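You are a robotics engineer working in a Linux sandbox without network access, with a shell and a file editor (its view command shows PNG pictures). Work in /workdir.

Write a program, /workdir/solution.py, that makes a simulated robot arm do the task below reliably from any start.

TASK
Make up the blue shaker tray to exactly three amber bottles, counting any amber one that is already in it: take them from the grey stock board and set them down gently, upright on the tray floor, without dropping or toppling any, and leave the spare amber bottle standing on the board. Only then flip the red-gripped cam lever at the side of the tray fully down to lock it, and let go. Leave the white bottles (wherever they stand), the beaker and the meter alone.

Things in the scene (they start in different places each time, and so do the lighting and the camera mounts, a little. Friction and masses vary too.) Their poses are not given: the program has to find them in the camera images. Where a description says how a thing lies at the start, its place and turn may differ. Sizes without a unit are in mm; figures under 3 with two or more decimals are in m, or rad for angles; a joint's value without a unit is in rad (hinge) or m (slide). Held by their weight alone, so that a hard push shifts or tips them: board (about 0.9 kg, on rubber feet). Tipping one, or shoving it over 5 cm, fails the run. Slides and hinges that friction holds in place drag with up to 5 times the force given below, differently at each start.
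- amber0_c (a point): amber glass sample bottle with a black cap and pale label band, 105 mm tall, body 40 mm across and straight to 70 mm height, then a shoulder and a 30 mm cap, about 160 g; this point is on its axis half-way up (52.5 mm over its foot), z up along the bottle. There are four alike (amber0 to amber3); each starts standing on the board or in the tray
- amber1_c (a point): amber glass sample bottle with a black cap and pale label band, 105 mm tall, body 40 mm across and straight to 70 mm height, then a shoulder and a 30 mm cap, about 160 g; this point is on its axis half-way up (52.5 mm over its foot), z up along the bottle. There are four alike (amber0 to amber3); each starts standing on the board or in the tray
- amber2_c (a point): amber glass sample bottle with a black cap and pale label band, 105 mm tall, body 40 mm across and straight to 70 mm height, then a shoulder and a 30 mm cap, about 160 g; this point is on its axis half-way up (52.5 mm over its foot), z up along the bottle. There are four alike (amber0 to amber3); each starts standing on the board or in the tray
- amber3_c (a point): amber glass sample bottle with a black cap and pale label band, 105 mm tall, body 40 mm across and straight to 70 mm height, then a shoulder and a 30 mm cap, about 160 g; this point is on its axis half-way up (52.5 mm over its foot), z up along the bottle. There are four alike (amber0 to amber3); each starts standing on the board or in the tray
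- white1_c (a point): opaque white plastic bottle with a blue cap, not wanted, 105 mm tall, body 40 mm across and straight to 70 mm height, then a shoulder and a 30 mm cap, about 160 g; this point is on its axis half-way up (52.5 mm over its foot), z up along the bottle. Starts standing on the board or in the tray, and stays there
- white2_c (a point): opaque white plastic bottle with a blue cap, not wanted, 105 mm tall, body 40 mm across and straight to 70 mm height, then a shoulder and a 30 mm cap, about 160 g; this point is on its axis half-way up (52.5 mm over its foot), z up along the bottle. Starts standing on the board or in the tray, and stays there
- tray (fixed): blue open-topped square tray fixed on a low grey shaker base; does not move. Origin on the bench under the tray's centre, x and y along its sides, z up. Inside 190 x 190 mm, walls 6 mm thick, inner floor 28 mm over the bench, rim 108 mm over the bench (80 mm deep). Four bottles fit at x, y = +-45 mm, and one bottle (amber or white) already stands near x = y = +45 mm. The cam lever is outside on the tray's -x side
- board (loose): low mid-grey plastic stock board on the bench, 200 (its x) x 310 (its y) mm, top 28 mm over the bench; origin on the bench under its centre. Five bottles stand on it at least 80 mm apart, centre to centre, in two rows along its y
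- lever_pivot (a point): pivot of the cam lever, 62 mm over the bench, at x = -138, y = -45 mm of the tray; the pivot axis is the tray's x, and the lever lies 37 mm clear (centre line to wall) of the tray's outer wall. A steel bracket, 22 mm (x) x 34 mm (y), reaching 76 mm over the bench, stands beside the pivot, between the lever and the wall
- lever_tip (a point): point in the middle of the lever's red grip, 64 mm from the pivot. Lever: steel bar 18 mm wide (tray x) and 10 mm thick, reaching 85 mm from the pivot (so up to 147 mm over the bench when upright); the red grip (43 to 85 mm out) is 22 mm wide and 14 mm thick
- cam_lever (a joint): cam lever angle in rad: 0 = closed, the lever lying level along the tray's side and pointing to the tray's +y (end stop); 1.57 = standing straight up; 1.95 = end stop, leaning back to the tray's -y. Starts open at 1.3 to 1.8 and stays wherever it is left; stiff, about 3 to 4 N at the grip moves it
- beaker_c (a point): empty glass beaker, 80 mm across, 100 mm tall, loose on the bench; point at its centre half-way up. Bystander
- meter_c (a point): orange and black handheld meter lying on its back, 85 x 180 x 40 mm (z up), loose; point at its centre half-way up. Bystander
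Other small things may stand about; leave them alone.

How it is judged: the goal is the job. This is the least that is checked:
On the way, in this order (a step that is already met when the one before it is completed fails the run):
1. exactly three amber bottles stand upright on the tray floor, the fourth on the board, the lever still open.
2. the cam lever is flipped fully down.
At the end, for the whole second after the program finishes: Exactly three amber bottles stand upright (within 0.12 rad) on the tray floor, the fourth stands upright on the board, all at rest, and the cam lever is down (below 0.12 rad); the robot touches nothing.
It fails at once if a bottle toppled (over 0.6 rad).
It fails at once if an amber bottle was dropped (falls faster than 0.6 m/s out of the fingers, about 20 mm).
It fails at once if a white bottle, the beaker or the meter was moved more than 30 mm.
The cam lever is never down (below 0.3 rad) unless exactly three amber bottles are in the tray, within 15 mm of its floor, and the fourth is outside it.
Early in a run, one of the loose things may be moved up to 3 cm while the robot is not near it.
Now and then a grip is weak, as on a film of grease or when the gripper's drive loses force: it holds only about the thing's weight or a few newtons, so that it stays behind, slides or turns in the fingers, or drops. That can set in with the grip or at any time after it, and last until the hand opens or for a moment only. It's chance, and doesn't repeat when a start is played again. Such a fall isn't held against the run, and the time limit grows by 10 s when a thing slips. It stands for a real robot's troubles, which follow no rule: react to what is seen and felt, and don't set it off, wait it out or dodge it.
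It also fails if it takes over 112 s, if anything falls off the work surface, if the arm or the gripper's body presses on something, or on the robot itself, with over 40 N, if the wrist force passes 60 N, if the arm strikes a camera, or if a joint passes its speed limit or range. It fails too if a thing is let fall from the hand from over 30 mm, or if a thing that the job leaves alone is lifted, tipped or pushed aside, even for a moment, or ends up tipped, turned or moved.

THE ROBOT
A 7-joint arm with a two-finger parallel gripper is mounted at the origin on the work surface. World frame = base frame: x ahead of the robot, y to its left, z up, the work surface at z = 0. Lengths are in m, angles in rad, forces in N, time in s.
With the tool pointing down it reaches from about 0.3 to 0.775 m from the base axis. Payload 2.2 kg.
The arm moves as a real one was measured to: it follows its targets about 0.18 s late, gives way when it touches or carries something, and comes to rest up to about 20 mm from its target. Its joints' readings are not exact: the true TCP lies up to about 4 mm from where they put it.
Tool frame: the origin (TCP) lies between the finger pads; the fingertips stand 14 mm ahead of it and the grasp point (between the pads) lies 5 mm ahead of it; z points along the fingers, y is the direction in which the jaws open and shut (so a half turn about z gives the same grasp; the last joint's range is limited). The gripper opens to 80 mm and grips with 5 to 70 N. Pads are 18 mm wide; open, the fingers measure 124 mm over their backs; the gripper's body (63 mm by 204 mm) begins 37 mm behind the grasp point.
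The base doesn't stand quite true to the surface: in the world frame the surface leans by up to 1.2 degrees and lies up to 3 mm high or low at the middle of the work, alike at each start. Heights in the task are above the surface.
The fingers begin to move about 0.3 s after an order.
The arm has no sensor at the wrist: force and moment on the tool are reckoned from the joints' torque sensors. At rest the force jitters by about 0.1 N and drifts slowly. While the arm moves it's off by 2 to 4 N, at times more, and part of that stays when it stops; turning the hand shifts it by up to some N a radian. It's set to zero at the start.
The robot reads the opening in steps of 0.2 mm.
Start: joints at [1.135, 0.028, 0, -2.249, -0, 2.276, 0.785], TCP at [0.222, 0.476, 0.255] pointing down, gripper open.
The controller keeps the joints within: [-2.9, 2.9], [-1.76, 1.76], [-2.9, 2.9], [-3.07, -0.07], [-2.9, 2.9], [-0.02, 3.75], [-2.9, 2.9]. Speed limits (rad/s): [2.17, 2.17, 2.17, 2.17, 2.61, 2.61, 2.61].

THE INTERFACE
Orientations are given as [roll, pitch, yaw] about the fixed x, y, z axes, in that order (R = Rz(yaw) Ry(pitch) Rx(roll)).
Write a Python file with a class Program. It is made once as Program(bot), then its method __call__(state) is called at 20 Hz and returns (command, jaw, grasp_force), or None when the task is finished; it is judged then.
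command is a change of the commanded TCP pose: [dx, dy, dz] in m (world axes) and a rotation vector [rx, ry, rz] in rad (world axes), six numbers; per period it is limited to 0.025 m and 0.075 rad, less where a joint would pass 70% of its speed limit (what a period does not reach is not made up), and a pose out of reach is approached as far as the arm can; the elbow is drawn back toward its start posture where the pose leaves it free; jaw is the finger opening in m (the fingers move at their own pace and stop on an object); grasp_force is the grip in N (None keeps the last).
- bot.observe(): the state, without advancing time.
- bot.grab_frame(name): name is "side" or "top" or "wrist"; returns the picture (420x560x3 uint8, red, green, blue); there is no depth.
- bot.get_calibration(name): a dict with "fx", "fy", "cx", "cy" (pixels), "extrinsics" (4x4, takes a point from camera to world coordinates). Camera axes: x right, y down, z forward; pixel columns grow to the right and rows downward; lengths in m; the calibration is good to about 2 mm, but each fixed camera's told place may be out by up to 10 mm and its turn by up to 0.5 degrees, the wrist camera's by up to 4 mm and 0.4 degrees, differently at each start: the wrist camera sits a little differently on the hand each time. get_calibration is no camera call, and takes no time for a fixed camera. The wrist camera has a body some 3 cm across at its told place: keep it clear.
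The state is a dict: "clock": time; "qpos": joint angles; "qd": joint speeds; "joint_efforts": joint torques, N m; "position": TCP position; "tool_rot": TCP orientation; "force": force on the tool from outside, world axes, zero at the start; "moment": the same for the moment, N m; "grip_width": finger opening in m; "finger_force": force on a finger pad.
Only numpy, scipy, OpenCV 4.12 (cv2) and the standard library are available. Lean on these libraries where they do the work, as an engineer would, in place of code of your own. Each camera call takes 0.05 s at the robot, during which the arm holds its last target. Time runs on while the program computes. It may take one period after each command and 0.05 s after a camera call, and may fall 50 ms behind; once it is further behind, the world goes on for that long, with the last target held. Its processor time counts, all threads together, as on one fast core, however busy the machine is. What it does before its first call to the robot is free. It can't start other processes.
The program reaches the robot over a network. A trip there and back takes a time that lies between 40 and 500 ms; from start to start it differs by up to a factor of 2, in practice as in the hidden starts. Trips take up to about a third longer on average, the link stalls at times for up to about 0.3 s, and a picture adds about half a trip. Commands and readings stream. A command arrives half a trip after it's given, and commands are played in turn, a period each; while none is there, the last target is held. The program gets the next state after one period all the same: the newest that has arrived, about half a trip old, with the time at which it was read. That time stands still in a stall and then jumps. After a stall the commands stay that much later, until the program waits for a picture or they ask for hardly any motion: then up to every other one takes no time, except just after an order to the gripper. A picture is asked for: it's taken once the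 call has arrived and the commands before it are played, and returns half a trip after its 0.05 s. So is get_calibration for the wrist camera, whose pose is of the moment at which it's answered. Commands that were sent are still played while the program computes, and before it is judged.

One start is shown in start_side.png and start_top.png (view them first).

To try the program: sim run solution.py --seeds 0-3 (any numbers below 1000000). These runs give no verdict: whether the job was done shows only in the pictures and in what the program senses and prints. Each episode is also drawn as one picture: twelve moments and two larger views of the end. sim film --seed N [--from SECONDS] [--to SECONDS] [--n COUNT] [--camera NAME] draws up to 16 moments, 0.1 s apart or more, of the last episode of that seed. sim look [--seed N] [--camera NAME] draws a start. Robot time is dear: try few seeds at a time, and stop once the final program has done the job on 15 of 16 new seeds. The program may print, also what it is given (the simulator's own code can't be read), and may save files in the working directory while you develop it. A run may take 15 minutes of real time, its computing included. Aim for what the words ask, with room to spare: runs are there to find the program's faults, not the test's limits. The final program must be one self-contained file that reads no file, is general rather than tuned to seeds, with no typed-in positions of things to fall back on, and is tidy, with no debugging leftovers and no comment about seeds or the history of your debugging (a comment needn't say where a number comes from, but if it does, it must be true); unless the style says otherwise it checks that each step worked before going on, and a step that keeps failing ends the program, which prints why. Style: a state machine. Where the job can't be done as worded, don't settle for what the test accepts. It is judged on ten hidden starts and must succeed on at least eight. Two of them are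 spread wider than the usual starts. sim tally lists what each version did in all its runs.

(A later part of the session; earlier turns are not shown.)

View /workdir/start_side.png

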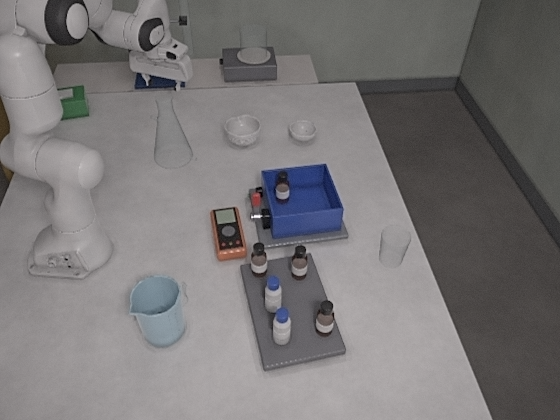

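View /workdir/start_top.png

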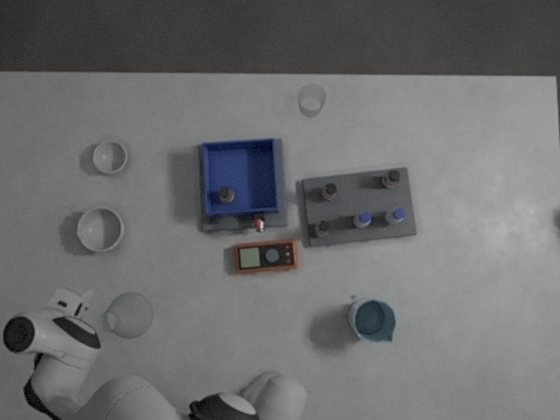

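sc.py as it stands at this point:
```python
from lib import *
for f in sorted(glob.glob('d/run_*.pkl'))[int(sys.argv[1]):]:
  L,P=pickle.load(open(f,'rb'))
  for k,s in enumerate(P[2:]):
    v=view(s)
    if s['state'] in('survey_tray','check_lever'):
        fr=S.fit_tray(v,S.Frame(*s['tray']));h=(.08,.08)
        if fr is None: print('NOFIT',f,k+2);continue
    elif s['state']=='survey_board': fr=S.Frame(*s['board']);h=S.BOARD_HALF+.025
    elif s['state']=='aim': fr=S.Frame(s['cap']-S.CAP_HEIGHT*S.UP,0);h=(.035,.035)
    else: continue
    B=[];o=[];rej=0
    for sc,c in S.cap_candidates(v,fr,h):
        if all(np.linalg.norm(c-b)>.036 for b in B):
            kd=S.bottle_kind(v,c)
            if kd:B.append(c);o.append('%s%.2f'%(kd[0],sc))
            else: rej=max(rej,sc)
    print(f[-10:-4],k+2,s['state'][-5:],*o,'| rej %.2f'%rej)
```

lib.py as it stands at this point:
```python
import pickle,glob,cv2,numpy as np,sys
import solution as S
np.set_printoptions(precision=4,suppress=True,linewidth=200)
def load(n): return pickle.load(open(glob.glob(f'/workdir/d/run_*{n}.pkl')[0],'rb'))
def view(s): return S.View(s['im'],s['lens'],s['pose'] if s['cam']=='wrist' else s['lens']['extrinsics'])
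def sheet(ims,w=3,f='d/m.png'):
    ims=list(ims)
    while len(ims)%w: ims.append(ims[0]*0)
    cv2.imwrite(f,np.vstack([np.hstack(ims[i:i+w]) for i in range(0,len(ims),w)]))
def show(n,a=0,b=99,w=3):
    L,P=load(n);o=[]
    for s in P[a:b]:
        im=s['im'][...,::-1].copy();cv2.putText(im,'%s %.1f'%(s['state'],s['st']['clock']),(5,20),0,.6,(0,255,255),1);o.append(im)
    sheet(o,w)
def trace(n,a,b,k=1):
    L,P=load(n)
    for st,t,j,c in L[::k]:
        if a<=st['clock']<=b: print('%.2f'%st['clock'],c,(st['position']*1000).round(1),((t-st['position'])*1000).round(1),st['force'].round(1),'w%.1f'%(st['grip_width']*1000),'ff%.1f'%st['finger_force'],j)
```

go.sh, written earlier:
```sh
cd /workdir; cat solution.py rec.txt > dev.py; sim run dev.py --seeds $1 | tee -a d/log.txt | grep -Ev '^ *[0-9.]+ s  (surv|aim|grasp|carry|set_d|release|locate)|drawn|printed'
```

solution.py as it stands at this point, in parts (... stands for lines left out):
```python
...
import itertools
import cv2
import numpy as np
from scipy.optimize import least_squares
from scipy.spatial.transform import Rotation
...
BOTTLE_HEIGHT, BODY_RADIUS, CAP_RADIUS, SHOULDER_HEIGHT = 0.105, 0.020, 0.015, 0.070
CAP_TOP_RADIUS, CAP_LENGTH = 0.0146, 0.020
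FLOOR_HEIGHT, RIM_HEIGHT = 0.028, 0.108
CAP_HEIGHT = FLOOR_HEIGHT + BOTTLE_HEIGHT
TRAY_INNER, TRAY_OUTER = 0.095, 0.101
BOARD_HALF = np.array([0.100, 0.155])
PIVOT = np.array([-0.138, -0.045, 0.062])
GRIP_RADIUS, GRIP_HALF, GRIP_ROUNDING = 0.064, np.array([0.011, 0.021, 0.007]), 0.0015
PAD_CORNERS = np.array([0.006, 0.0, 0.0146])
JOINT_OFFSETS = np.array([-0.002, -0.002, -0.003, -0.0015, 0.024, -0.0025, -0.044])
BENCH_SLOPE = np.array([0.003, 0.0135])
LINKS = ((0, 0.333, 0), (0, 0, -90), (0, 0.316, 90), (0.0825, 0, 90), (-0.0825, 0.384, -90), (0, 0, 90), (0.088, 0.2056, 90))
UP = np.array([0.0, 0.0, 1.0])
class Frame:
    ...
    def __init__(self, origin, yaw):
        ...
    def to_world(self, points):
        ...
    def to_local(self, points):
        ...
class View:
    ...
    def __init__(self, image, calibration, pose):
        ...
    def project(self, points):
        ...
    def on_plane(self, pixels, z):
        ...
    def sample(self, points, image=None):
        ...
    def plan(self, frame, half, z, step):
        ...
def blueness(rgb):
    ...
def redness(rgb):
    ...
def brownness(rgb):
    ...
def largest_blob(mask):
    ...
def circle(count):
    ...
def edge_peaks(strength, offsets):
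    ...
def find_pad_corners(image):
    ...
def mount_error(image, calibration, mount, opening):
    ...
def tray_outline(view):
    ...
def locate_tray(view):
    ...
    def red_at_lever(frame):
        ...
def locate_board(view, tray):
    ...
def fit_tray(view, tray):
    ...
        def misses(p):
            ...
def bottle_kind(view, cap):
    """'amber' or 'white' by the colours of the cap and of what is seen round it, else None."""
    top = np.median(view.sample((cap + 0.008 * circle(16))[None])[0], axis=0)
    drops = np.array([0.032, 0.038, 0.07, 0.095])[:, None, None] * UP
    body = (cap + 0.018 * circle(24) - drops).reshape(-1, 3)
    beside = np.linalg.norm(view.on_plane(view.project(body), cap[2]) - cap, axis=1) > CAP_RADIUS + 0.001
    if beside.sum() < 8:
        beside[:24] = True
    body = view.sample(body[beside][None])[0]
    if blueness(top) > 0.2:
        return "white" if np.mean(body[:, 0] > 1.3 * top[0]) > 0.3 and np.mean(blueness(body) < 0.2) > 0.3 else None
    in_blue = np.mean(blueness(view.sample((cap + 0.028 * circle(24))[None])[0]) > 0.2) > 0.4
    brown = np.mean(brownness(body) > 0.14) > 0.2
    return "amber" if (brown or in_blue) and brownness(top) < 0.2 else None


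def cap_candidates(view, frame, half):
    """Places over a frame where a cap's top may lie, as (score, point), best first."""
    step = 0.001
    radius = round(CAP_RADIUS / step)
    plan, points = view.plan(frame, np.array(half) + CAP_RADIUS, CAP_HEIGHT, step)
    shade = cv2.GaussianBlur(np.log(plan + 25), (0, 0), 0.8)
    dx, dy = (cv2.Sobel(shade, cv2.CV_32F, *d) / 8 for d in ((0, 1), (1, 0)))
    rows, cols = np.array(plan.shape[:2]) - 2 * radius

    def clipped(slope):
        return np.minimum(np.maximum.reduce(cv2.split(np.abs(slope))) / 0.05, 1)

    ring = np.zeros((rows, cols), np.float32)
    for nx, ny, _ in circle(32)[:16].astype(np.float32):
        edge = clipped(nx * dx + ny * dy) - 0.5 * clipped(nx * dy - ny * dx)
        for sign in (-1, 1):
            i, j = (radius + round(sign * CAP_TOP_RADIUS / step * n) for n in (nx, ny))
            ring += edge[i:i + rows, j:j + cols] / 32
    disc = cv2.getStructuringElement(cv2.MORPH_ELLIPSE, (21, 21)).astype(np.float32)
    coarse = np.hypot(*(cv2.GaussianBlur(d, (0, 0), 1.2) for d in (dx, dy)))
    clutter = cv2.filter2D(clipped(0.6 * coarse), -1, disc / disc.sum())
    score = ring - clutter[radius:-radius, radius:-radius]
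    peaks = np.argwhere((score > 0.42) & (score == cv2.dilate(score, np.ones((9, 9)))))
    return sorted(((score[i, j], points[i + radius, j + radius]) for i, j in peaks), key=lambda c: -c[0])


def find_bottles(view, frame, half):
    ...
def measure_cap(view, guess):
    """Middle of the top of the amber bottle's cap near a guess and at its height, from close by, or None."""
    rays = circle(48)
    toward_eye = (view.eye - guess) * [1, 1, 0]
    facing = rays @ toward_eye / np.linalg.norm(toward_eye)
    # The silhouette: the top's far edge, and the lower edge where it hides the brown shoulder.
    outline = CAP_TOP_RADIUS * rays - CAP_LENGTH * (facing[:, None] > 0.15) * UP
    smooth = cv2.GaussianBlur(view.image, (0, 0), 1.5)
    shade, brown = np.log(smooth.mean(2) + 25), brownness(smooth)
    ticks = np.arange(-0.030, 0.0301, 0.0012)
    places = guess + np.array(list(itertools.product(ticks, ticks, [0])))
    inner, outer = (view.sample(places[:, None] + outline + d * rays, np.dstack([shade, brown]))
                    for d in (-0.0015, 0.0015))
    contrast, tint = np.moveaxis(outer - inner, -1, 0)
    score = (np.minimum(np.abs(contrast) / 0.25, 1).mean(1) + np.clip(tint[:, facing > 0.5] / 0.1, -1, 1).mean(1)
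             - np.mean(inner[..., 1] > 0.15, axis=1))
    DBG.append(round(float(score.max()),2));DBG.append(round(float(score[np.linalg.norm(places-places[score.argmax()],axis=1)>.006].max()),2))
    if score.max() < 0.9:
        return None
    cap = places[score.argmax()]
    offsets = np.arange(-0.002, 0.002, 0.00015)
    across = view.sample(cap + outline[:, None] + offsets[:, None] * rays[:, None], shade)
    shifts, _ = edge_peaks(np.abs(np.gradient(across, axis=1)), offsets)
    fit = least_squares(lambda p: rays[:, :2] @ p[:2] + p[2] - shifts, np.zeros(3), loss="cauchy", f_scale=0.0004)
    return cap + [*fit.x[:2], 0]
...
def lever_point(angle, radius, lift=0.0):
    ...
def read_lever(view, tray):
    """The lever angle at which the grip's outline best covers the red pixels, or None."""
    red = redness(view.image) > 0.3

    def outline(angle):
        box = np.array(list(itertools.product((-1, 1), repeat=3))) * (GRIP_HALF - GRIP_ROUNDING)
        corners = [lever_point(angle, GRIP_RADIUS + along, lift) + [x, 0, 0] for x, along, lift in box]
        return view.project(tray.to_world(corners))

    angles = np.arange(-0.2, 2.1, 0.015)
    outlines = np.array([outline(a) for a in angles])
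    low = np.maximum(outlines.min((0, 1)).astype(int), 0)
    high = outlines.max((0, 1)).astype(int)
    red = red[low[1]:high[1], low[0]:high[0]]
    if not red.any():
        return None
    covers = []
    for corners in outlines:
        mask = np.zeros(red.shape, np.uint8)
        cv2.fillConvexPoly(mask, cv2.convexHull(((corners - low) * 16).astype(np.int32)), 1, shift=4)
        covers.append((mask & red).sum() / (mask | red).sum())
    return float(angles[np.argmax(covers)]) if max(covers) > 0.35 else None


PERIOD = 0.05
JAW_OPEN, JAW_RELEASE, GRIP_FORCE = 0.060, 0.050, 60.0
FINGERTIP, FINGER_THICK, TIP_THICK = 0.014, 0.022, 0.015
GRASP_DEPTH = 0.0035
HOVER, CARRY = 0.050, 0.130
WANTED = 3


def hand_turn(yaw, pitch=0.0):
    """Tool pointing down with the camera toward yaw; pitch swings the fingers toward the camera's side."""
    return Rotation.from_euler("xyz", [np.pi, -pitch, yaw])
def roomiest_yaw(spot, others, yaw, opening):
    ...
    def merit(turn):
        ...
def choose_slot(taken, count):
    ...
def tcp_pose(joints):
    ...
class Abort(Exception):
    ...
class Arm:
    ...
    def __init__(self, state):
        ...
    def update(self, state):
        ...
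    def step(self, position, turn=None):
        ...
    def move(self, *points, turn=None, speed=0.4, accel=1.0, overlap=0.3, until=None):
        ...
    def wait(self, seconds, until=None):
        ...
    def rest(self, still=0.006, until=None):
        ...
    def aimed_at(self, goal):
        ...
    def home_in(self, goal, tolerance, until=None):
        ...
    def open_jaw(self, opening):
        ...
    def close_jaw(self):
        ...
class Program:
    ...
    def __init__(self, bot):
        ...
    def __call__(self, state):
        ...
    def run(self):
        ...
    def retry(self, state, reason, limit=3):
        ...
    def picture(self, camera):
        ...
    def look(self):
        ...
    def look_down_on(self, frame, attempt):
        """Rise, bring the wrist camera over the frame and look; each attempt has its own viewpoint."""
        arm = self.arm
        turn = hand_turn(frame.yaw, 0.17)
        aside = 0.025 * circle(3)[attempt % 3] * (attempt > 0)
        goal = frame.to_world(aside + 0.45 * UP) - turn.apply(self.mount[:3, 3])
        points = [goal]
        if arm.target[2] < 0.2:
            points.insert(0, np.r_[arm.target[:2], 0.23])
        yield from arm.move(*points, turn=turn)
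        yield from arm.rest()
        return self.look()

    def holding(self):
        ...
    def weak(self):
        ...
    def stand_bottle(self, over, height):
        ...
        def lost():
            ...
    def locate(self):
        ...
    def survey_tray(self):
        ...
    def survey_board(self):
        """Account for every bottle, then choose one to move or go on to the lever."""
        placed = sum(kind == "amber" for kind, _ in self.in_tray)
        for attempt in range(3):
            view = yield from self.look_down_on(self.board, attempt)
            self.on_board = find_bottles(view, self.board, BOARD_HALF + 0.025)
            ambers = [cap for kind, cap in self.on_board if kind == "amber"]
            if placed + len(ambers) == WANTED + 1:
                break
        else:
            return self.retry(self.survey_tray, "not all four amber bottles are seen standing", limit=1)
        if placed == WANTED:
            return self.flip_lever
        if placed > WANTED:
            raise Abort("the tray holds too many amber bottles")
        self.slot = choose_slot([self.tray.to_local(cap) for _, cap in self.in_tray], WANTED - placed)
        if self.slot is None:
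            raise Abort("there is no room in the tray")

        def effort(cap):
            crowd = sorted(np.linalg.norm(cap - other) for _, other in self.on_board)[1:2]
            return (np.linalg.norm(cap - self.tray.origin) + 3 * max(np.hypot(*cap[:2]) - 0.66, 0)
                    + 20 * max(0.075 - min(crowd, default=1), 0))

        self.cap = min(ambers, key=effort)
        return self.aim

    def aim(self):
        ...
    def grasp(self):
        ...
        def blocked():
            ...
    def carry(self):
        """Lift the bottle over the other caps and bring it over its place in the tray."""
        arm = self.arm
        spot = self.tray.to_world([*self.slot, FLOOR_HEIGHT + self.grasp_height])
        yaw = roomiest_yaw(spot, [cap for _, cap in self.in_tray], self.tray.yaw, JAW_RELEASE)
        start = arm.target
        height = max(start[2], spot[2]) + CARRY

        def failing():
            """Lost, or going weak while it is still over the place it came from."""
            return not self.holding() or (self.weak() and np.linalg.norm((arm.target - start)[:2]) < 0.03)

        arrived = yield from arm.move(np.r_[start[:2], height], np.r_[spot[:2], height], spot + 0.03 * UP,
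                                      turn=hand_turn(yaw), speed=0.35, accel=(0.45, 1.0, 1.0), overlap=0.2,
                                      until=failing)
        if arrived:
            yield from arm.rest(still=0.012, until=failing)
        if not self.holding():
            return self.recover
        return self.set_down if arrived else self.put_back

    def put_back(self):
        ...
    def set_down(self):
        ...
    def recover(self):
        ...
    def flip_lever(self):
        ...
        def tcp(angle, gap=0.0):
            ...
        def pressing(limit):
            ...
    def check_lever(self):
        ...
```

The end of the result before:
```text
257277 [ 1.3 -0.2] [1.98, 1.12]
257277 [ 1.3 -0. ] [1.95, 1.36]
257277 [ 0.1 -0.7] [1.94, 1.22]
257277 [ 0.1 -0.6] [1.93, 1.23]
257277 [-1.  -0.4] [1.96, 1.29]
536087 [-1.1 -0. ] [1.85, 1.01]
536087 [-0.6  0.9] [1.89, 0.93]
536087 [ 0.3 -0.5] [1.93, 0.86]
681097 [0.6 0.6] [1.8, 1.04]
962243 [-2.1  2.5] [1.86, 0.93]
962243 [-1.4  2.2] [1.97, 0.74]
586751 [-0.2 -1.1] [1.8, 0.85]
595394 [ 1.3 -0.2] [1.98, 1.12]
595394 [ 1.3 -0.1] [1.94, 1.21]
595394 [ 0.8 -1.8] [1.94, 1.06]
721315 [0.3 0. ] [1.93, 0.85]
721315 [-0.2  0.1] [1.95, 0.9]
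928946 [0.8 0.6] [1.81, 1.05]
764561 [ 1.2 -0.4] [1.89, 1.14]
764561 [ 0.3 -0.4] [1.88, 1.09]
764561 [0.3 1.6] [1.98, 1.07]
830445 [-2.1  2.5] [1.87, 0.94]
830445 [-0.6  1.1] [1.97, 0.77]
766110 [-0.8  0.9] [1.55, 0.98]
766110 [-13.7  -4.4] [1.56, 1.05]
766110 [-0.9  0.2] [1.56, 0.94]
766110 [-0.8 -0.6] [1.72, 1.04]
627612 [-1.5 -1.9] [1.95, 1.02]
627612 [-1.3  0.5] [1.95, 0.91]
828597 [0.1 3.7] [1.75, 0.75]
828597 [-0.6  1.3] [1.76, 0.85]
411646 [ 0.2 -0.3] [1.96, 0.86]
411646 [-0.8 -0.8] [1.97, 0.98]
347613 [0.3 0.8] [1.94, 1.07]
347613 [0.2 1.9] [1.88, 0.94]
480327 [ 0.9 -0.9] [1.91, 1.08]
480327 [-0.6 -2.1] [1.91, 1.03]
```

```bash
cd /workdir; sed -i '/DBG/d; s/score.max() < 0.9/score.max() < 1.3/' solution.py; for s in 4 6 9-11; do sh go.sh $s; done; sh go.sh 15-17
```

```text
seed 4: ran (58.27 s, 0.27 s of it while the program computed)
  peaks (forces smoothed over 0.04 s; joint_speed as a share of its limit): {'wrist_N': 19.29, 'joint_speed': 0.4}
    rec 1799218724397688
       aim-survey [1.1 0.7 0. ] hand-cap [-0.2  0.  -3.8] w 0.0291
    touch -1.5 [0.8 6.5 4.6] 60.00067546963692
       aim-survey [ 0.4 -0.5  0. ] hand-cap [ 0.4  0.4 -3.9] w 0.0291
    touch -0.7 [1.3 4.8 4.3] 60.000016540288925
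     46.5 s  flip_lever
    press [-2.8  3.7  0.7] [  0.    0.  -23.2] [-8.1 -1.9 15.6]
     54.1 s  check_lever
    lever -0.01999999999999985
    Done: three amber bottles in the tray, the spare on the board, lever locked.
1 run
seed 6: ran (73.61 s, 0.37 s of it while the program computed)
  peaks (forces smoothed over 0.04 s; joint_speed as a share of its limit): {'wrist_N': 27.19, 'joint_speed': 0.62}
    rec 1799218811100451
       aim-survey [0.2 0.3 0. ] hand-cap [-0.9  0.4 -1.7] w 0.0291
    touch -2.9 [ 1.2 -4.2  2.2] 59.99968931078911
       aim-survey [ 0.6 -0.9  0. ] hand-cap [-1.4  0.8 -1.4] w 0.0291
    touch -1.0 [ 0.6 -7.5  7.4] 59.97396033257246
       aim-survey [0.8 0.7 0. ] hand-cap [ 0.4  0.7 -3.8] w 0.0291
    touch -1.2 [-1.6 -6.   4.1] 59.996666237711906
     60.8 s  flip_lever
    press [-3.5  5.6  0.1] [  0.    0.  -32.8] [-10.9   0.9  21.3]
     69.3 s  check_lever
    lever -0.004999999999999838
    Done: three amber bottles in the tray, the spare on the board, lever locked.
1 run
seed 9: ran (52.58 s, 0.8 s of it while the program computed)
  peaks (forces smoothed over 0.04 s; joint_speed as a share of its limit): {'wrist_N': 18.89, 'joint_speed': 0.47}
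    rec 1799218905690894
       aim-survey [-0.4  1.1  0. ] hand-cap [-1.3 -1.3 -1.7] w 0.0291
    touch -2.2 [-4.8 -2.   3.4] 60.0033263862133
       aim-survey [-0.5 -1.   0. ] hand-cap [-0.6 -0.6 -2.7] w 0.0291
    touch 1.0 [-5.  -3.   2.4] 59.93887335062027
     40.9 s  flip_lever
    press [ 6.1  0.7 -0. ] [  0.    0.  -31.6] [ 1.9  6.3 17.3]
     48.7 s  check_lever
    lever -0.01999999999999985
    Done: three amber bottles in the tray, the spare on the board, lever locked.
seed 10: ran (55.68 s, 0.62 s of it while the program computed)
  peaks (forces smoothed over 0.04 s; joint_speed as a share of its limit): {'wrist_N': 15.97, 'joint_speed': 0.44}
    rec 1799218905708772
       aim-survey [ 0.7 -1.7  0. ] hand-cap [-1.9  0.1 -2. ] w 0.0291
    touch -0.7 [-1.3  0.2  4.5] 60.00199656933546
       aim-survey [-0.1 -0.4  0. ] hand-cap [-0.2 -0.1 -4. ] w 0.0291
    touch -3.0 [-2.3 -0.4  5.7] 59.98112563043833
     44.1 s  flip_lever
    press [-2.9  3.5 -0.2] [  0.    0.  -23.2] [-6.9 -1.3 10.7]
     51.8 s  check_lever
    lever -0.04999999999999988
    Done: three amber bottles in the tray, the spare on the board, lever locked.
seed 11: ran (54.28 s, 0.81 s of it while the program computed)
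  peaks (forces smoothed over 0.04 s; joint_speed as a share of its limit): {'wrist_N': 16.31, 'joint_speed': 0.41}
    rec 1799218905532594
       aim-survey [-1.4  0.7  0. ] hand-cap [ 0.1  0.8 -3.4] w 0.0291
    touch -1.4 [-2.6  1.2  3.7] 45.86805232713232
       aim-survey [0.7 2.1 0. ] hand-cap [-0.6  1.1 -4. ] w 0.0291
    touch -0.9 [-2.7  1.   5.1] 60.000045485794544
     43.0 s  flip_lever
    press [-2.9  4.4  0.5] [  0.    0.  -20.2] [-7.1  4.7 15.4]
     50.3 s  check_lever
    lever -0.06499999999999989
    Done: three amber bottles in the tray, the spare on the board, lever locked.
3 run
seed 15: ran (19.57 s, 0.5 s of it while the program computed)
  peaks (forces smoothed over 0.04 s; joint_speed as a share of its limit): {'wrist_N': 1.45, 'joint_speed': 0.35}
    rec 1799218984633437
             not all four amber bottles are seen standing; trying again
    Stopped: not all four amber bottles are seen standing.
seed 16: ran (52.94 s, 0.4 s of it while the program computed)
  peaks (forces smoothed over 0.04 s; joint_speed as a share of its limit): {'wrist_N': 14.17, 'joint_speed': 0.37}
    rec 1799218984470331
       aim-survey [2.  0.8 0. ] hand-cap [-0.6 -0.3 -3. ] w 0.0291
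    touch 9.0 [-7.8  2.   9.8] 60.0046044588089
       aim-survey [1.  0.5 0. ] hand-cap [ 0.3 -0.5 -3.8] w 0.0291
    touch 0.8 [-6.7  3.1  5.3] 59.92550052702427
     41.0 s  flip_lever
    press [ 4.6 -1.5  0.2] [  0.   0. -23.] [-0.7  2.7 14.3]
     49.2 s  check_lever
    lever 0.010000000000000175
    Done: three amber bottles in the tray, the spare on the board, lever locked.
seed 17: ran (50.62 s, 0.71 s of it while the program computed)
  peaks (forces smoothed over 0.04 s; joint_speed as a share of its limit): {'wrist_N': 14.42, 'joint_speed': 0.44}
    rec 1799218984641479
       aim-survey [-0.4 -0.9  0. ] hand-cap [-1.6 -0.2 -1.9] w 0.0291
    touch -0.3 [ 1.7 -0.3  7. ] 59.865452349185944
       aim-survey [-1.5  3.   0. ] hand-cap [-0.7  0.8 -2.1] w 0.0291
    touch -2.0 [ 2.7 -2.4  4.5] 60.00002592802048
     39.5 s  flip_lever
    press [-3.1  3.3  0.4] [  0.   0. -15.] [-5.1 -2.8 11.5]
     46.8 s  check_lever
    lever -0.04999999999999988
    Done: three amber bottles in the tray, the spare on the board, lever locked.
3 run
```

```bash
cd /workdir; python3 sc.py -3 | grep 633437; python3 -c "
from lib import *
trace('470331',10.5,20,3)
show('633437',1,7)"
```

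View /workdir/d/m.png

```text
633437 2 _tray a0.74 | rej 0.00
633437 3 board w0.79 a0.63 | rej 0.71
633437 4 board w0.77 a0.68 a0.65 | rej 0.71
633437 5 board w0.79 a0.67 | rej 0.72
633437 6 _tray a0.74 | rej 0.00
633437 7 board w0.77 a0.69 | rej 0.72
633437 8 board w0.78 a0.64 | rej 0.74
633437 9 board w0.78 a0.67 | rej 0.72
10.57 grasp [502.7 131.4 137.2] [ 2.8 -0.1  0.8] [-4.1  2.5  0.1] w59.9 ff0.0 0.06
10.72 grasp [502.7 131.5 137.2] [ 3.4 -0.2 -0.4] [-3.8  2.4  0.3] w59.9 ff0.0 0.06
10.87 grasp [502.8 131.4 137.2] [ 3.3 -0.2 -0.4] [-4.3  2.6  0.5] w59.9 ff0.0 0.06
11.01 grasp [503.  131.2 137.3] [ 3.1  0.1 -0.5] [-4.5  2.9  0.2] w59.9 ff0.0 0.06
11.17 grasp [503.1 131.1 137.3] [ 3.4  0.2 -1.7] [-4.4  2.9  0.1] w59.9 ff0.0 0.06
11.32 grasp [503.1 131.1 137.3] [ 3.9  0.3 -2.9] [-4.3  3.   0.1] w59.9 ff0.0 0.06
11.47 grasp [503.2 131.1 137.2] [ 3.8  0.3 -2.9] [-4.5  3.1  0. ] w59.9 ff0.0 0.06
11.62 grasp [503.3 131.1 136.3] [ 3.7  0.3 -1.9] [-4.4  3.2  0. ] w59.9 ff0.0 0.06
11.77 grasp [503.3 131.  135.5] [ 3.7  0.4 -1.1] [-4.4  2.9 -0.1] w59.9 ff0.0 0.06
11.92 grasp [503.3 131.  135.4] [ 3.7  0.4 -1. ] [-4.3  2.8  0. ] w59.9 ff0.0 0.0
12.07 grasp [503.3 131.  135.4] [ 3.7  0.4 -1. ] [-4.4  2.8  0.1] w59.9 ff0.0 0.0
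12.22 grasp [503.3 131.  135.4] [ 3.7  0.4 -1. ] [-4.4  2.9  0. ] w59.9 ff0.0 0.0
12.37 grasp [503.3 130.9 135.4] [ 3.7  0.5 -1. ] [-4.5  2.9  0.1] w51.5 ff0.0 0.0
12.52 grasp [503.3 130.9 135.4] [ 3.7  0.5 -1. ] [-4.5  2.9  0.2] w36.8 ff0.0 0.0
12.67 grasp [503.3 130.9 135.4] [ 3.6  0.5 -1. ] [-4.7  3.   0.2] w29.1 ff59.9 0.0
12.82 carry [503.3 130.9 135.4] [3.7 0.5 4. ] [-4.6  2.9  0.1] w29.1 ff59.9 0.0
12.97 carry [503.3 130.9 135.4] [ 3.7  0.5 18.2] [-4.6  3.   0.2] w29.1 ff59.9 0.0
13.12 carry [503.3 130.9 135.4] [ 3.6  0.5 39.5] [-4.6  2.9 -0.5] w29.1 ff59.9 0.0
13.27 carry [504.5 131.2 137.8] [ 2.5  0.2 62.1] [-4.   2.3 -2.9] w29.1 ff59.9 0.0
13.42 carry [506.5 131.6 151.1] [ 0.4 -0.2 73.8] [-2.2  2.5 -3. ] w29.1 ff59.9 0.0
13.57 carry [508.1 131.9 175.7] [-1.2 -0.5 70.2] [-2.5  1.  -0.8] w29.1 ff59.9 0.0
13.72 carry [508.5 132.1 204. ] [-0.5 -4.3 55.8] [-4.2  0.7 -2.8] w29.1 ff59.9 0.0
13.87 carry [507.9 132.  229. ] [  6.  -24.1  35.4] [-4.9  1.6 -3.2] w29.1 ff59.9 0.0
14.02 carry [507.7 130.5 246.6] [ 16.7 -57.3  17.8] [-4.1  1.7 -1.5] w29.1 ff59.9 0.0
14.17 carry [510.5 119.7 255. ] [ 27.3 -91.7   9.4] [-5.3  4.7 -0.5] w29.1 ff59.9 0.0
14.32 carry [517.6  91.1 256.8] [  35.  -113.     7.6] [-4.8  4.5 -1.9] w29.1 ff59.9 0.0
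14.47 carry [527.4  46.4 259. ] [  39.7 -116.5    5.4] [-6.3  3.4 -2.3] w29.1 ff59.9 0.0
14.62 carry [539.6  -4.5 261.1] [  39.5 -106.     3.3] [-5.5  3.  -0.5] w29.5 ff11.4 0.0
14.77 carry [552.5 -54.2 261.5] [ 34.8 -83.6   2.7] [-5.5  1.3 -1. ] w28.6 ff60.0 0.0
14.92 carry [564.8 -97.5 260.9] [ 25.7 -51.2  -5. ] [-4.6  1.9 -0.1] w28.6 ff60.0 0.0
15.07 carry [ 574.9 -129.5  259.7] [ 15.6 -19.3 -22.1] [-3.7  1.9 -1. ] w28.6 ff60.0 0.0
15.21 carry [ 581.2 -145.9  255.4] [  9.3  -2.9 -42.1] [-3.9  1.4 -0.4] w28.6 ff60.0 0.0
15.37 carry [ 581.9 -148.8  241.9] [  8.6  -0.  -53.1] [-4.3  1.8 -0.7] w28.6 ff60.0 0.0
15.52 carry [ 585.2 -147.   222.4] [  5.4  -1.8 -52.8] [-5.2  0.9 -0.8] w28.6 ff60.0 0.0
15.67 carry [ 587.8 -146.8  197.1] [  2.7  -2.  -36.9] [-4.   1.9  2.1] w28.6 ff60.0 0.0
15.82 carry [ 588.2 -147.6  172.7] [  2.4  -1.2 -13. ] [-5.4  2.4  0.1] w28.6 ff60.0 0.0
15.97 carry [ 588.2 -148.   157.3] [ 2.3 -0.8  2.4] [-5.3  0.7 -0.8] w28.6 ff60.0 0.0
16.12 carry [ 588.3 -147.8  153.4] [ 2.2 -1.   6.3] [-5.8  0.5  0.2] w28.6 ff60.0 0.0
16.27 set_down [ 588.6 -147.5  153.3] [ 2.  -1.4  6.1] [-5.4  0.3 -0.1] w28.6 ff60.0 0.0
16.42 set_down [ 588.7 -147.2  153.1] [ 1.9 -1.7  4.4] [-5.2  0.4 -0.4] w28.6 ff60.0 0.0
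16.57 set_down [ 588.8 -147.   153. ] [ 2.  -2.   1.2] [-5.2  0.4 -0.5] w28.6 ff60.0 0.0
16.72 set_down [ 588.9 -146.8  152.9] [ 2.1 -2.3 -3.1] [-5.1  0.4 -0.6] w28.6 ff60.0 0.0
16.87 set_down [ 589.2 -146.7  152.7] [ 2.2 -2.6 -8.1] [-5.5  0.1 -0.1] w28.6 ff60.0 0.0
17.02 set_down [ 589.5 -146.7  150.7] [  2.2  -2.8 -11.6] [-5.5  0.5 -0.1] w28.6 ff60.0 0.0
17.17 set_down [ 589.6 -146.8  145.8] [  2.3  -2.9 -12.1] [-4.6  1.6 -0.7] w28.6 ff60.0 0.0
17.32 set_down [ 589.7 -146.9  139.6] [  2.5  -2.9 -10.7] [-5.7  1.7  0.4] w28.6 ff60.0 0.0
17.47 set_down [ 590.8 -147.5  139. ] [  1.6  -2.5 -13.8] [-6.6  2.   4.7] w28.6 ff60.0 0.0
17.62 set_down [ 591.2 -147.6  138.9] [  1.3  -2.4 -16.2] [-7.2  2.1  7.1] w28.6 ff60.0 0.0
17.77 set_down [ 591.8 -147.8  138.8] [  0.7  -2.2 -17.1] [-7.5  2.4  8.7] w28.6 ff60.0 0.0
17.92 set_down [ 592.3 -148.   138.7] [  0.3  -2.1 -17. ] [-7.5  2.2  9.6] w28.6 ff60.0 0.0
18.07 set_down [ 592.4 -148.1  138.7] [  0.1  -2.  -17. ] [-7.7  2.2  9.9] w28.6 ff60.0 0.0
18.22 set_down [ 592.6 -148.2  138.7] [ -0.   -1.9 -15.7] [-7.8  2.   9.8] w28.6 ff60.0 0.0
18.37 set_down [ 592.6 -148.3  138.7] [-0.1 -1.8 -3. ] [-7.7  2.  10.1] w28.6 ff60.0 0.0
18.52 set_down [ 592.6 -148.3  138.6] [-0.1 -1.7  2.1] [-7.6  2.2 10.1] w28.6 ff60.0 0.0
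18.67 set_down [ 592.7 -148.3  138.8] [-0.1 -1.8  1.9] [-6.7  1.8  4.4] w28.6 ff60.0 0.05
18.82 set_down [ 592.7 -148.1  138.8] [-0.2 -1.9  1.9] [-6.6  1.5  4. ] w28.6 ff60.0 0.05
18.96 set_down [ 592.7 -148.1  138.8] [-0.2 -1.9  1.9] [-6.6  1.7  3.9] w28.6 ff60.0 0.05
19.12 set_down [ 592.8 -147.8  138.8] [-0.3 -2.3  1.9] [-5.8  1.8  1.2] w37.2 ff0.0 0.05
19.27 survey_tray [ 593.  -146.9  138.7] [-0.5 -3.1  3.2] [-6.1  1.8  0.7] w48.8 ff0.0 0.05
19.42 survey_tray [ 593.  -146.7  138.7] [-0.5 -3.3 20.5] [-5.9  1.8  0.7] w49.9 ff0.0 0.05
19.57 survey_tray [ 593.  -146.9  138.7] [-0.4 -3.2 50.5] [-5.8  1.9  0.7] w49.9 ff0.0 0.05
19.72 survey_tray [ 593.6 -147.1  142.8] [-1.4 -3.1 74.9] [-5.2  1.1 -1.8] w49.9 ff0.0 0.05
19.87 survey_tray [ 594.7 -146.9  163.5] [-12.   -8.   78.9] [-3.9  3.3 -1.1] w49.9 ff0.0 0.05
```

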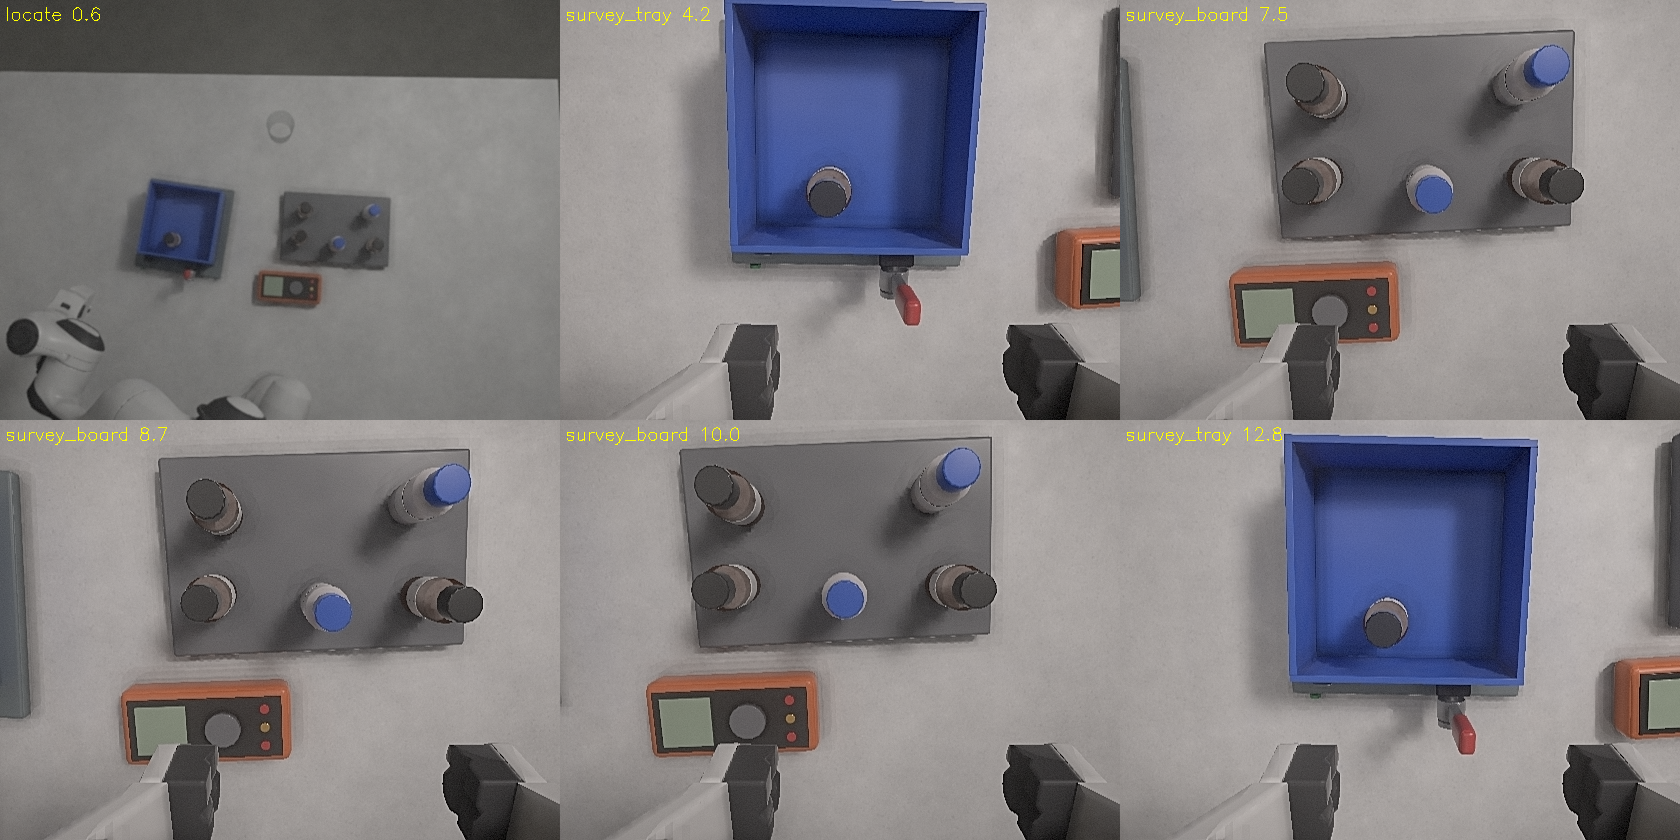

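```bash
cd /workdir; cat > t6.py <<'E'
from lib import *
rows=[]
for f in sorted(glob.glob('d/run_*.pkl'))[4:]:
  L,P=pickle.load(open(f,'rb'))
  for k,s in enumerate(P):
    v=view(s)
    if s['state'] in('survey_tray','check_lever'): fr=S.fit_tray(v,S.Frame(*s['tray']));h=(.08,.08);w=0
    elif s['state']=='survey_board': fr=S.Frame(*s['board']);h=S.BOARD_HALF+.025;w=1
    else: continue
    B=[]
    for sc,cap in S.cap_candidates(v,fr,h):
        if any(np.linalg.norm(cap-b)<.036 for b in B): continue
        if sc>.53:B.append(cap)
        top=np.median(v.sample((cap+.008*S.circle(16))[None])[0],axis=0)
        body=(cap+.018*S.circle(24)-np.array([.032,.038,.07,.095])[:,None,None]*S.UP).reshape(-1,3)
        be=np.linalg.norm(v.on_plane(v.project(body),cap[2])-cap,axis=1)>.016
        if be.sum()<8:be[:24]=True
        body=v.sample(body[be][None])[0]
        rows.append([w,sc,S.blueness(top),S.brownness(top),np.percentile(body[:,0],75)/top[0],np.percentile(S.brownness(body),75)-S.brownness(top),*np.abs(fr.to_local(cap)[:2]),int(f[-10:-4]),k])
R=np.array(rows);np.set_printoptions(precision=2,threshold=9999)
for name,m in(('amber tray',(R[:,0]==0)&(R[:,1]>.53)&(R[:,2]<.1)),('amber board',(R[:,0]==1)&(R[:,1]>.53)&(R[:,2]<.1)),('white tray',(R[:,0]==0)&(R[:,1]>.53)&(R[:,2]>.1)),('white board',(R[:,0]==1)&(R[:,1]>.53)&(R[:,2]>.1))):
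    print(name,m.sum());print(np.percentile(R[m,1:8],[0,2,50,100],axis=0))
print(R[R[:,1]<=.53])
E
python3 t6.py
```

```text
amber tray 168
[[ 0.56 -0.09 -0.09  1.35 -0.02  0.    0.  ]
 [ 0.61 -0.09 -0.08  1.38  0.04  0.    0.  ]
 [ 0.71 -0.05  0.05  1.79  0.13  0.04  0.04]
 [ 0.83  0.08  0.08  2.65  0.26  0.06  0.06]]
amber board 186
[[ 0.53 -0.09  0.04  0.89  0.08  0.    0.  ]
 [ 0.57 -0.09  0.04  1.21  0.09  0.    0.  ]
 [ 0.69 -0.07  0.06  1.79  0.16  0.04  0.07]
 [ 0.79 -0.04  0.09  2.62  0.3   0.08  0.13]]
white tray 18
[[ 0.67  0.33 -0.82  1.54  0.78  0.04  0.04]
 [ 0.67  0.33 -0.82  1.54  0.79  0.04  0.04]
 [ 0.73  0.35 -0.8   1.98  0.81  0.04  0.04]
 [ 0.8   0.35 -0.77  2.04  0.83  0.04  0.05]]
white board 140
[[ 0.61  0.27 -1.15  1.13  0.57  0.03  0.  ]
 [ 0.62  0.28 -1.14  1.23  0.59  0.03  0.  ]
 [ 0.75  0.36 -0.84  2.36  0.92  0.05  0.08]
 [ 0.82  0.4  -0.52  3.42  1.2   0.06  0.12]]
[]
```

```bash
cd /workdir; python3 - <<'E'
s=open('solution.py').read()
def rep(a,b):
    global s
    assert s.count(a)==1,(a,s.count(a)); s=s.replace(a,b)
def between(a,b,new):
    global s
    i=s.index(a);j=s.index(b,i);s=s[:i]+new+s[j:]
between("    if blueness(top) > 0.2:","def cap_candidates",'''    paler = np.percentile(body[:, 0], 75) > 1.1 * top[0]
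    warmer = np.percentile(brownness(body), 75) - brownness(top)
    if blueness(top) > 0.14:
        return "white" if warmer > 0.2 else None
    return "amber" if paler or warmer > 0.05 else None


''')
rep("(score > 0.42)","(score > 0.45)")
rep("/ 0.1, -1, 1)","/ 0.06, -1, 1)");rep("inner[..., 1] > 0.15","inner[..., 1] > 0.13")
rep("hand_turn(frame.yaw, 0.17)","hand_turn(frame.yaw, 0.2)");rep("aside + 0.45 * UP","aside + 0.455 * UP")
rep("HOVER, CARRY = 0.050, 0.130","HOVER, CARRY = 0.050, 0.138");rep("spot + 0.03 * UP","spot + 0.033 * UP")
rep("BOARD_HALF + 0.025","BOARD_HALF + 0.02")
rep("    red = redness(view.image) > 0.3\n","")
rep("""    red = red[low[1]:high[1], low[0]:high[0]]
    if not red.any():
        return None
""","""    patch = redness(view.image[low[1]:high[1], low[0]:high[0]])
    if not patch.size or patch.max() < 0.2:
        return None
    red = patch > 0.55 * np.percentile(patch, 98)
""")
open('solution.py','w').write(s)
E
cat > stress.py <<'E'
from lib import *
rng=np.random.default_rng(0);n=bad=0
def alter(im,sat,gain,tint):
    x=im.astype(np.float32);g=x.mean(2,keepdims=True);return np.clip((g+(x-g)*sat)*gain*tint,0,255).astype(np.uint8)
for f in sorted(glob.glob('d/run_*.pkl'))[int(sys.argv[1]):]:
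  L,P=pickle.load(open(f,'rb'))
  for k,s in enumerate(P[1:9]):
    def ev(im):
        v=view(dict(s,im=im))
        if s['cam']=='top':
            t=S.locate_tray(v);b=t and S.locate_board(v,t);return b and ('',np.r_[t.origin[:2]/3,t.yaw/30,b.origin[:2]/4])
        if s['state'] in('survey_tray','check_lever'):
            t=S.fit_tray(v,S.Frame(*s['tray']));a=t and S.read_lever(v,t)
            return None if a is None else (sorted(k for k,c in S.find_bottles(v,t,(.08,.08))),np.r_[t.origin,a/40])
        if s['state']=='survey_board': return (sorted(k for k,c in S.find_bottles(v,S.Frame(*s['board']),S.BOARD_HALF+.02)),0)
        c=S.measure_cap(v,s['cap']);return None if c is None else('',c)
    r0=ev(s['im'])
    if r0 is None: print('BASE NONE',f,k+1,s['state']);continue
    if '633437' in f:print(r0[0])
    for a in((.7,.7,[1,1,1]),(.75,1.25,[.97,1,1.03]),(1.25,.85,[1.04,1,.96])):
        r=ev(alter(s['im'],*a));n+=1
        if r is None or r[0]!=r0[0] or np.abs(r[1]-r0[1]).max()>.0025: bad+=1;print(f[-10:-4],k+1,s['state'],a,r0,r)
print(n,bad)
E
time python3 stress.py 10
```

```text
586751 4 aim (1.25, 0.85, [1.04, 1, 0.96]) ('', array([ 0.5786, -0.0128,  0.1338])) None
721315 4 aim (1.25, 0.85, [1.04, 1, 0.96]) ('', array([0.533 , 0.2498, 0.1406])) None
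928946 4 aim (1.25, 0.85, [1.04, 1, 0.96]) ('', array([ 0.6104, -0.2038,  0.1323])) None
766110 4 aim (1.25, 0.85, [1.04, 1, 0.96]) ('', array([0.5958, 0.164 , 0.1371])) None
766110 5 aim (1.25, 0.85, [1.04, 1, 0.96]) ('', array([0.5978, 0.165 , 0.141 ])) None
766110 8 aim (1.25, 0.85, [1.04, 1, 0.96]) ('', array([0.5958, 0.1632, 0.1371])) None
627612 4 aim (1.25, 0.85, [1.04, 1, 0.96]) ('', array([ 0.59  , -0.0494,  0.1353])) None
627612 7 aim (1.25, 0.85, [1.04, 1, 0.96]) ('', array([ 0.6991, -0.0525,  0.1353])) None
828597 4 aim (1.25, 0.85, [1.04, 1, 0.96]) ('', array([ 0.5046, -0.2074,  0.1329])) None
347613 4 aim (1.25, 0.85, [1.04, 1, 0.96]) ('', array([0.6008, 0.0806, 0.14  ])) None
480327 4 aim (1.25, 0.85, [1.04, 1, 0.96]) ('', array([0.4789, 0.1635, 0.1399])) None
480327 7 aim (1.25, 0.85, [1.04, 1, 0.96]) ('', array([0.4507, 0.2386, 0.1401])) None
397688 4 aim (1.25, 0.85, [1.04, 1, 0.96]) ('', array([ 0.6103, -0.2037,  0.1319])) None
100451 4 aim (1.25, 0.85, [1.04, 1, 0.96]) ('', array([ 0.5784, -0.0132,  0.1336])) None
100451 7 aim (1.25, 0.85, [1.04, 1, 0.96]) ('', array([ 0.4999, -0.0215,  0.1333])) None
532594 7 aim (1.25, 0.85, [1.04, 1, 0.96]) ('', array([ 0.4573, -0.2659,  0.1314])) None
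690894 4 aim (1.25, 0.85, [1.04, 1, 0.96]) ('', array([0.5957, 0.1639, 0.137 ])) None
690894 7 aim (1.25, 0.85, [1.04, 1, 0.96]) ('', array([0.5176, 0.0336, 0.1368])) None
708772 4 aim (1.25, 0.85, [1.04, 1, 0.96]) ('', array([ 0.5896, -0.0494,  0.1345])) None
708772 7 aim (1.25, 0.85, [1.04, 1, 0.96]) ('', array([ 0.6986, -0.0526,  0.1345])) None
470331 4 aim (1.25, 0.85, [1.04, 1, 0.96]) ('', array([0.5039, 0.1312, 0.1384])) None

['amber']
['amber', 'amber', 'amber', 'white', 'white']
['amber', 'amber', 'amber', 'white', 'white']
['amber', 'amber', 'amber', 'white', 'white']
['amber']
['amber', 'amber', 'amber', 'white', 'white']
['amber', 'amber', 'amber', 'white', 'white']
450 21

real	1m35.576s
user	1m31.701s
sys	0m4.427s
```

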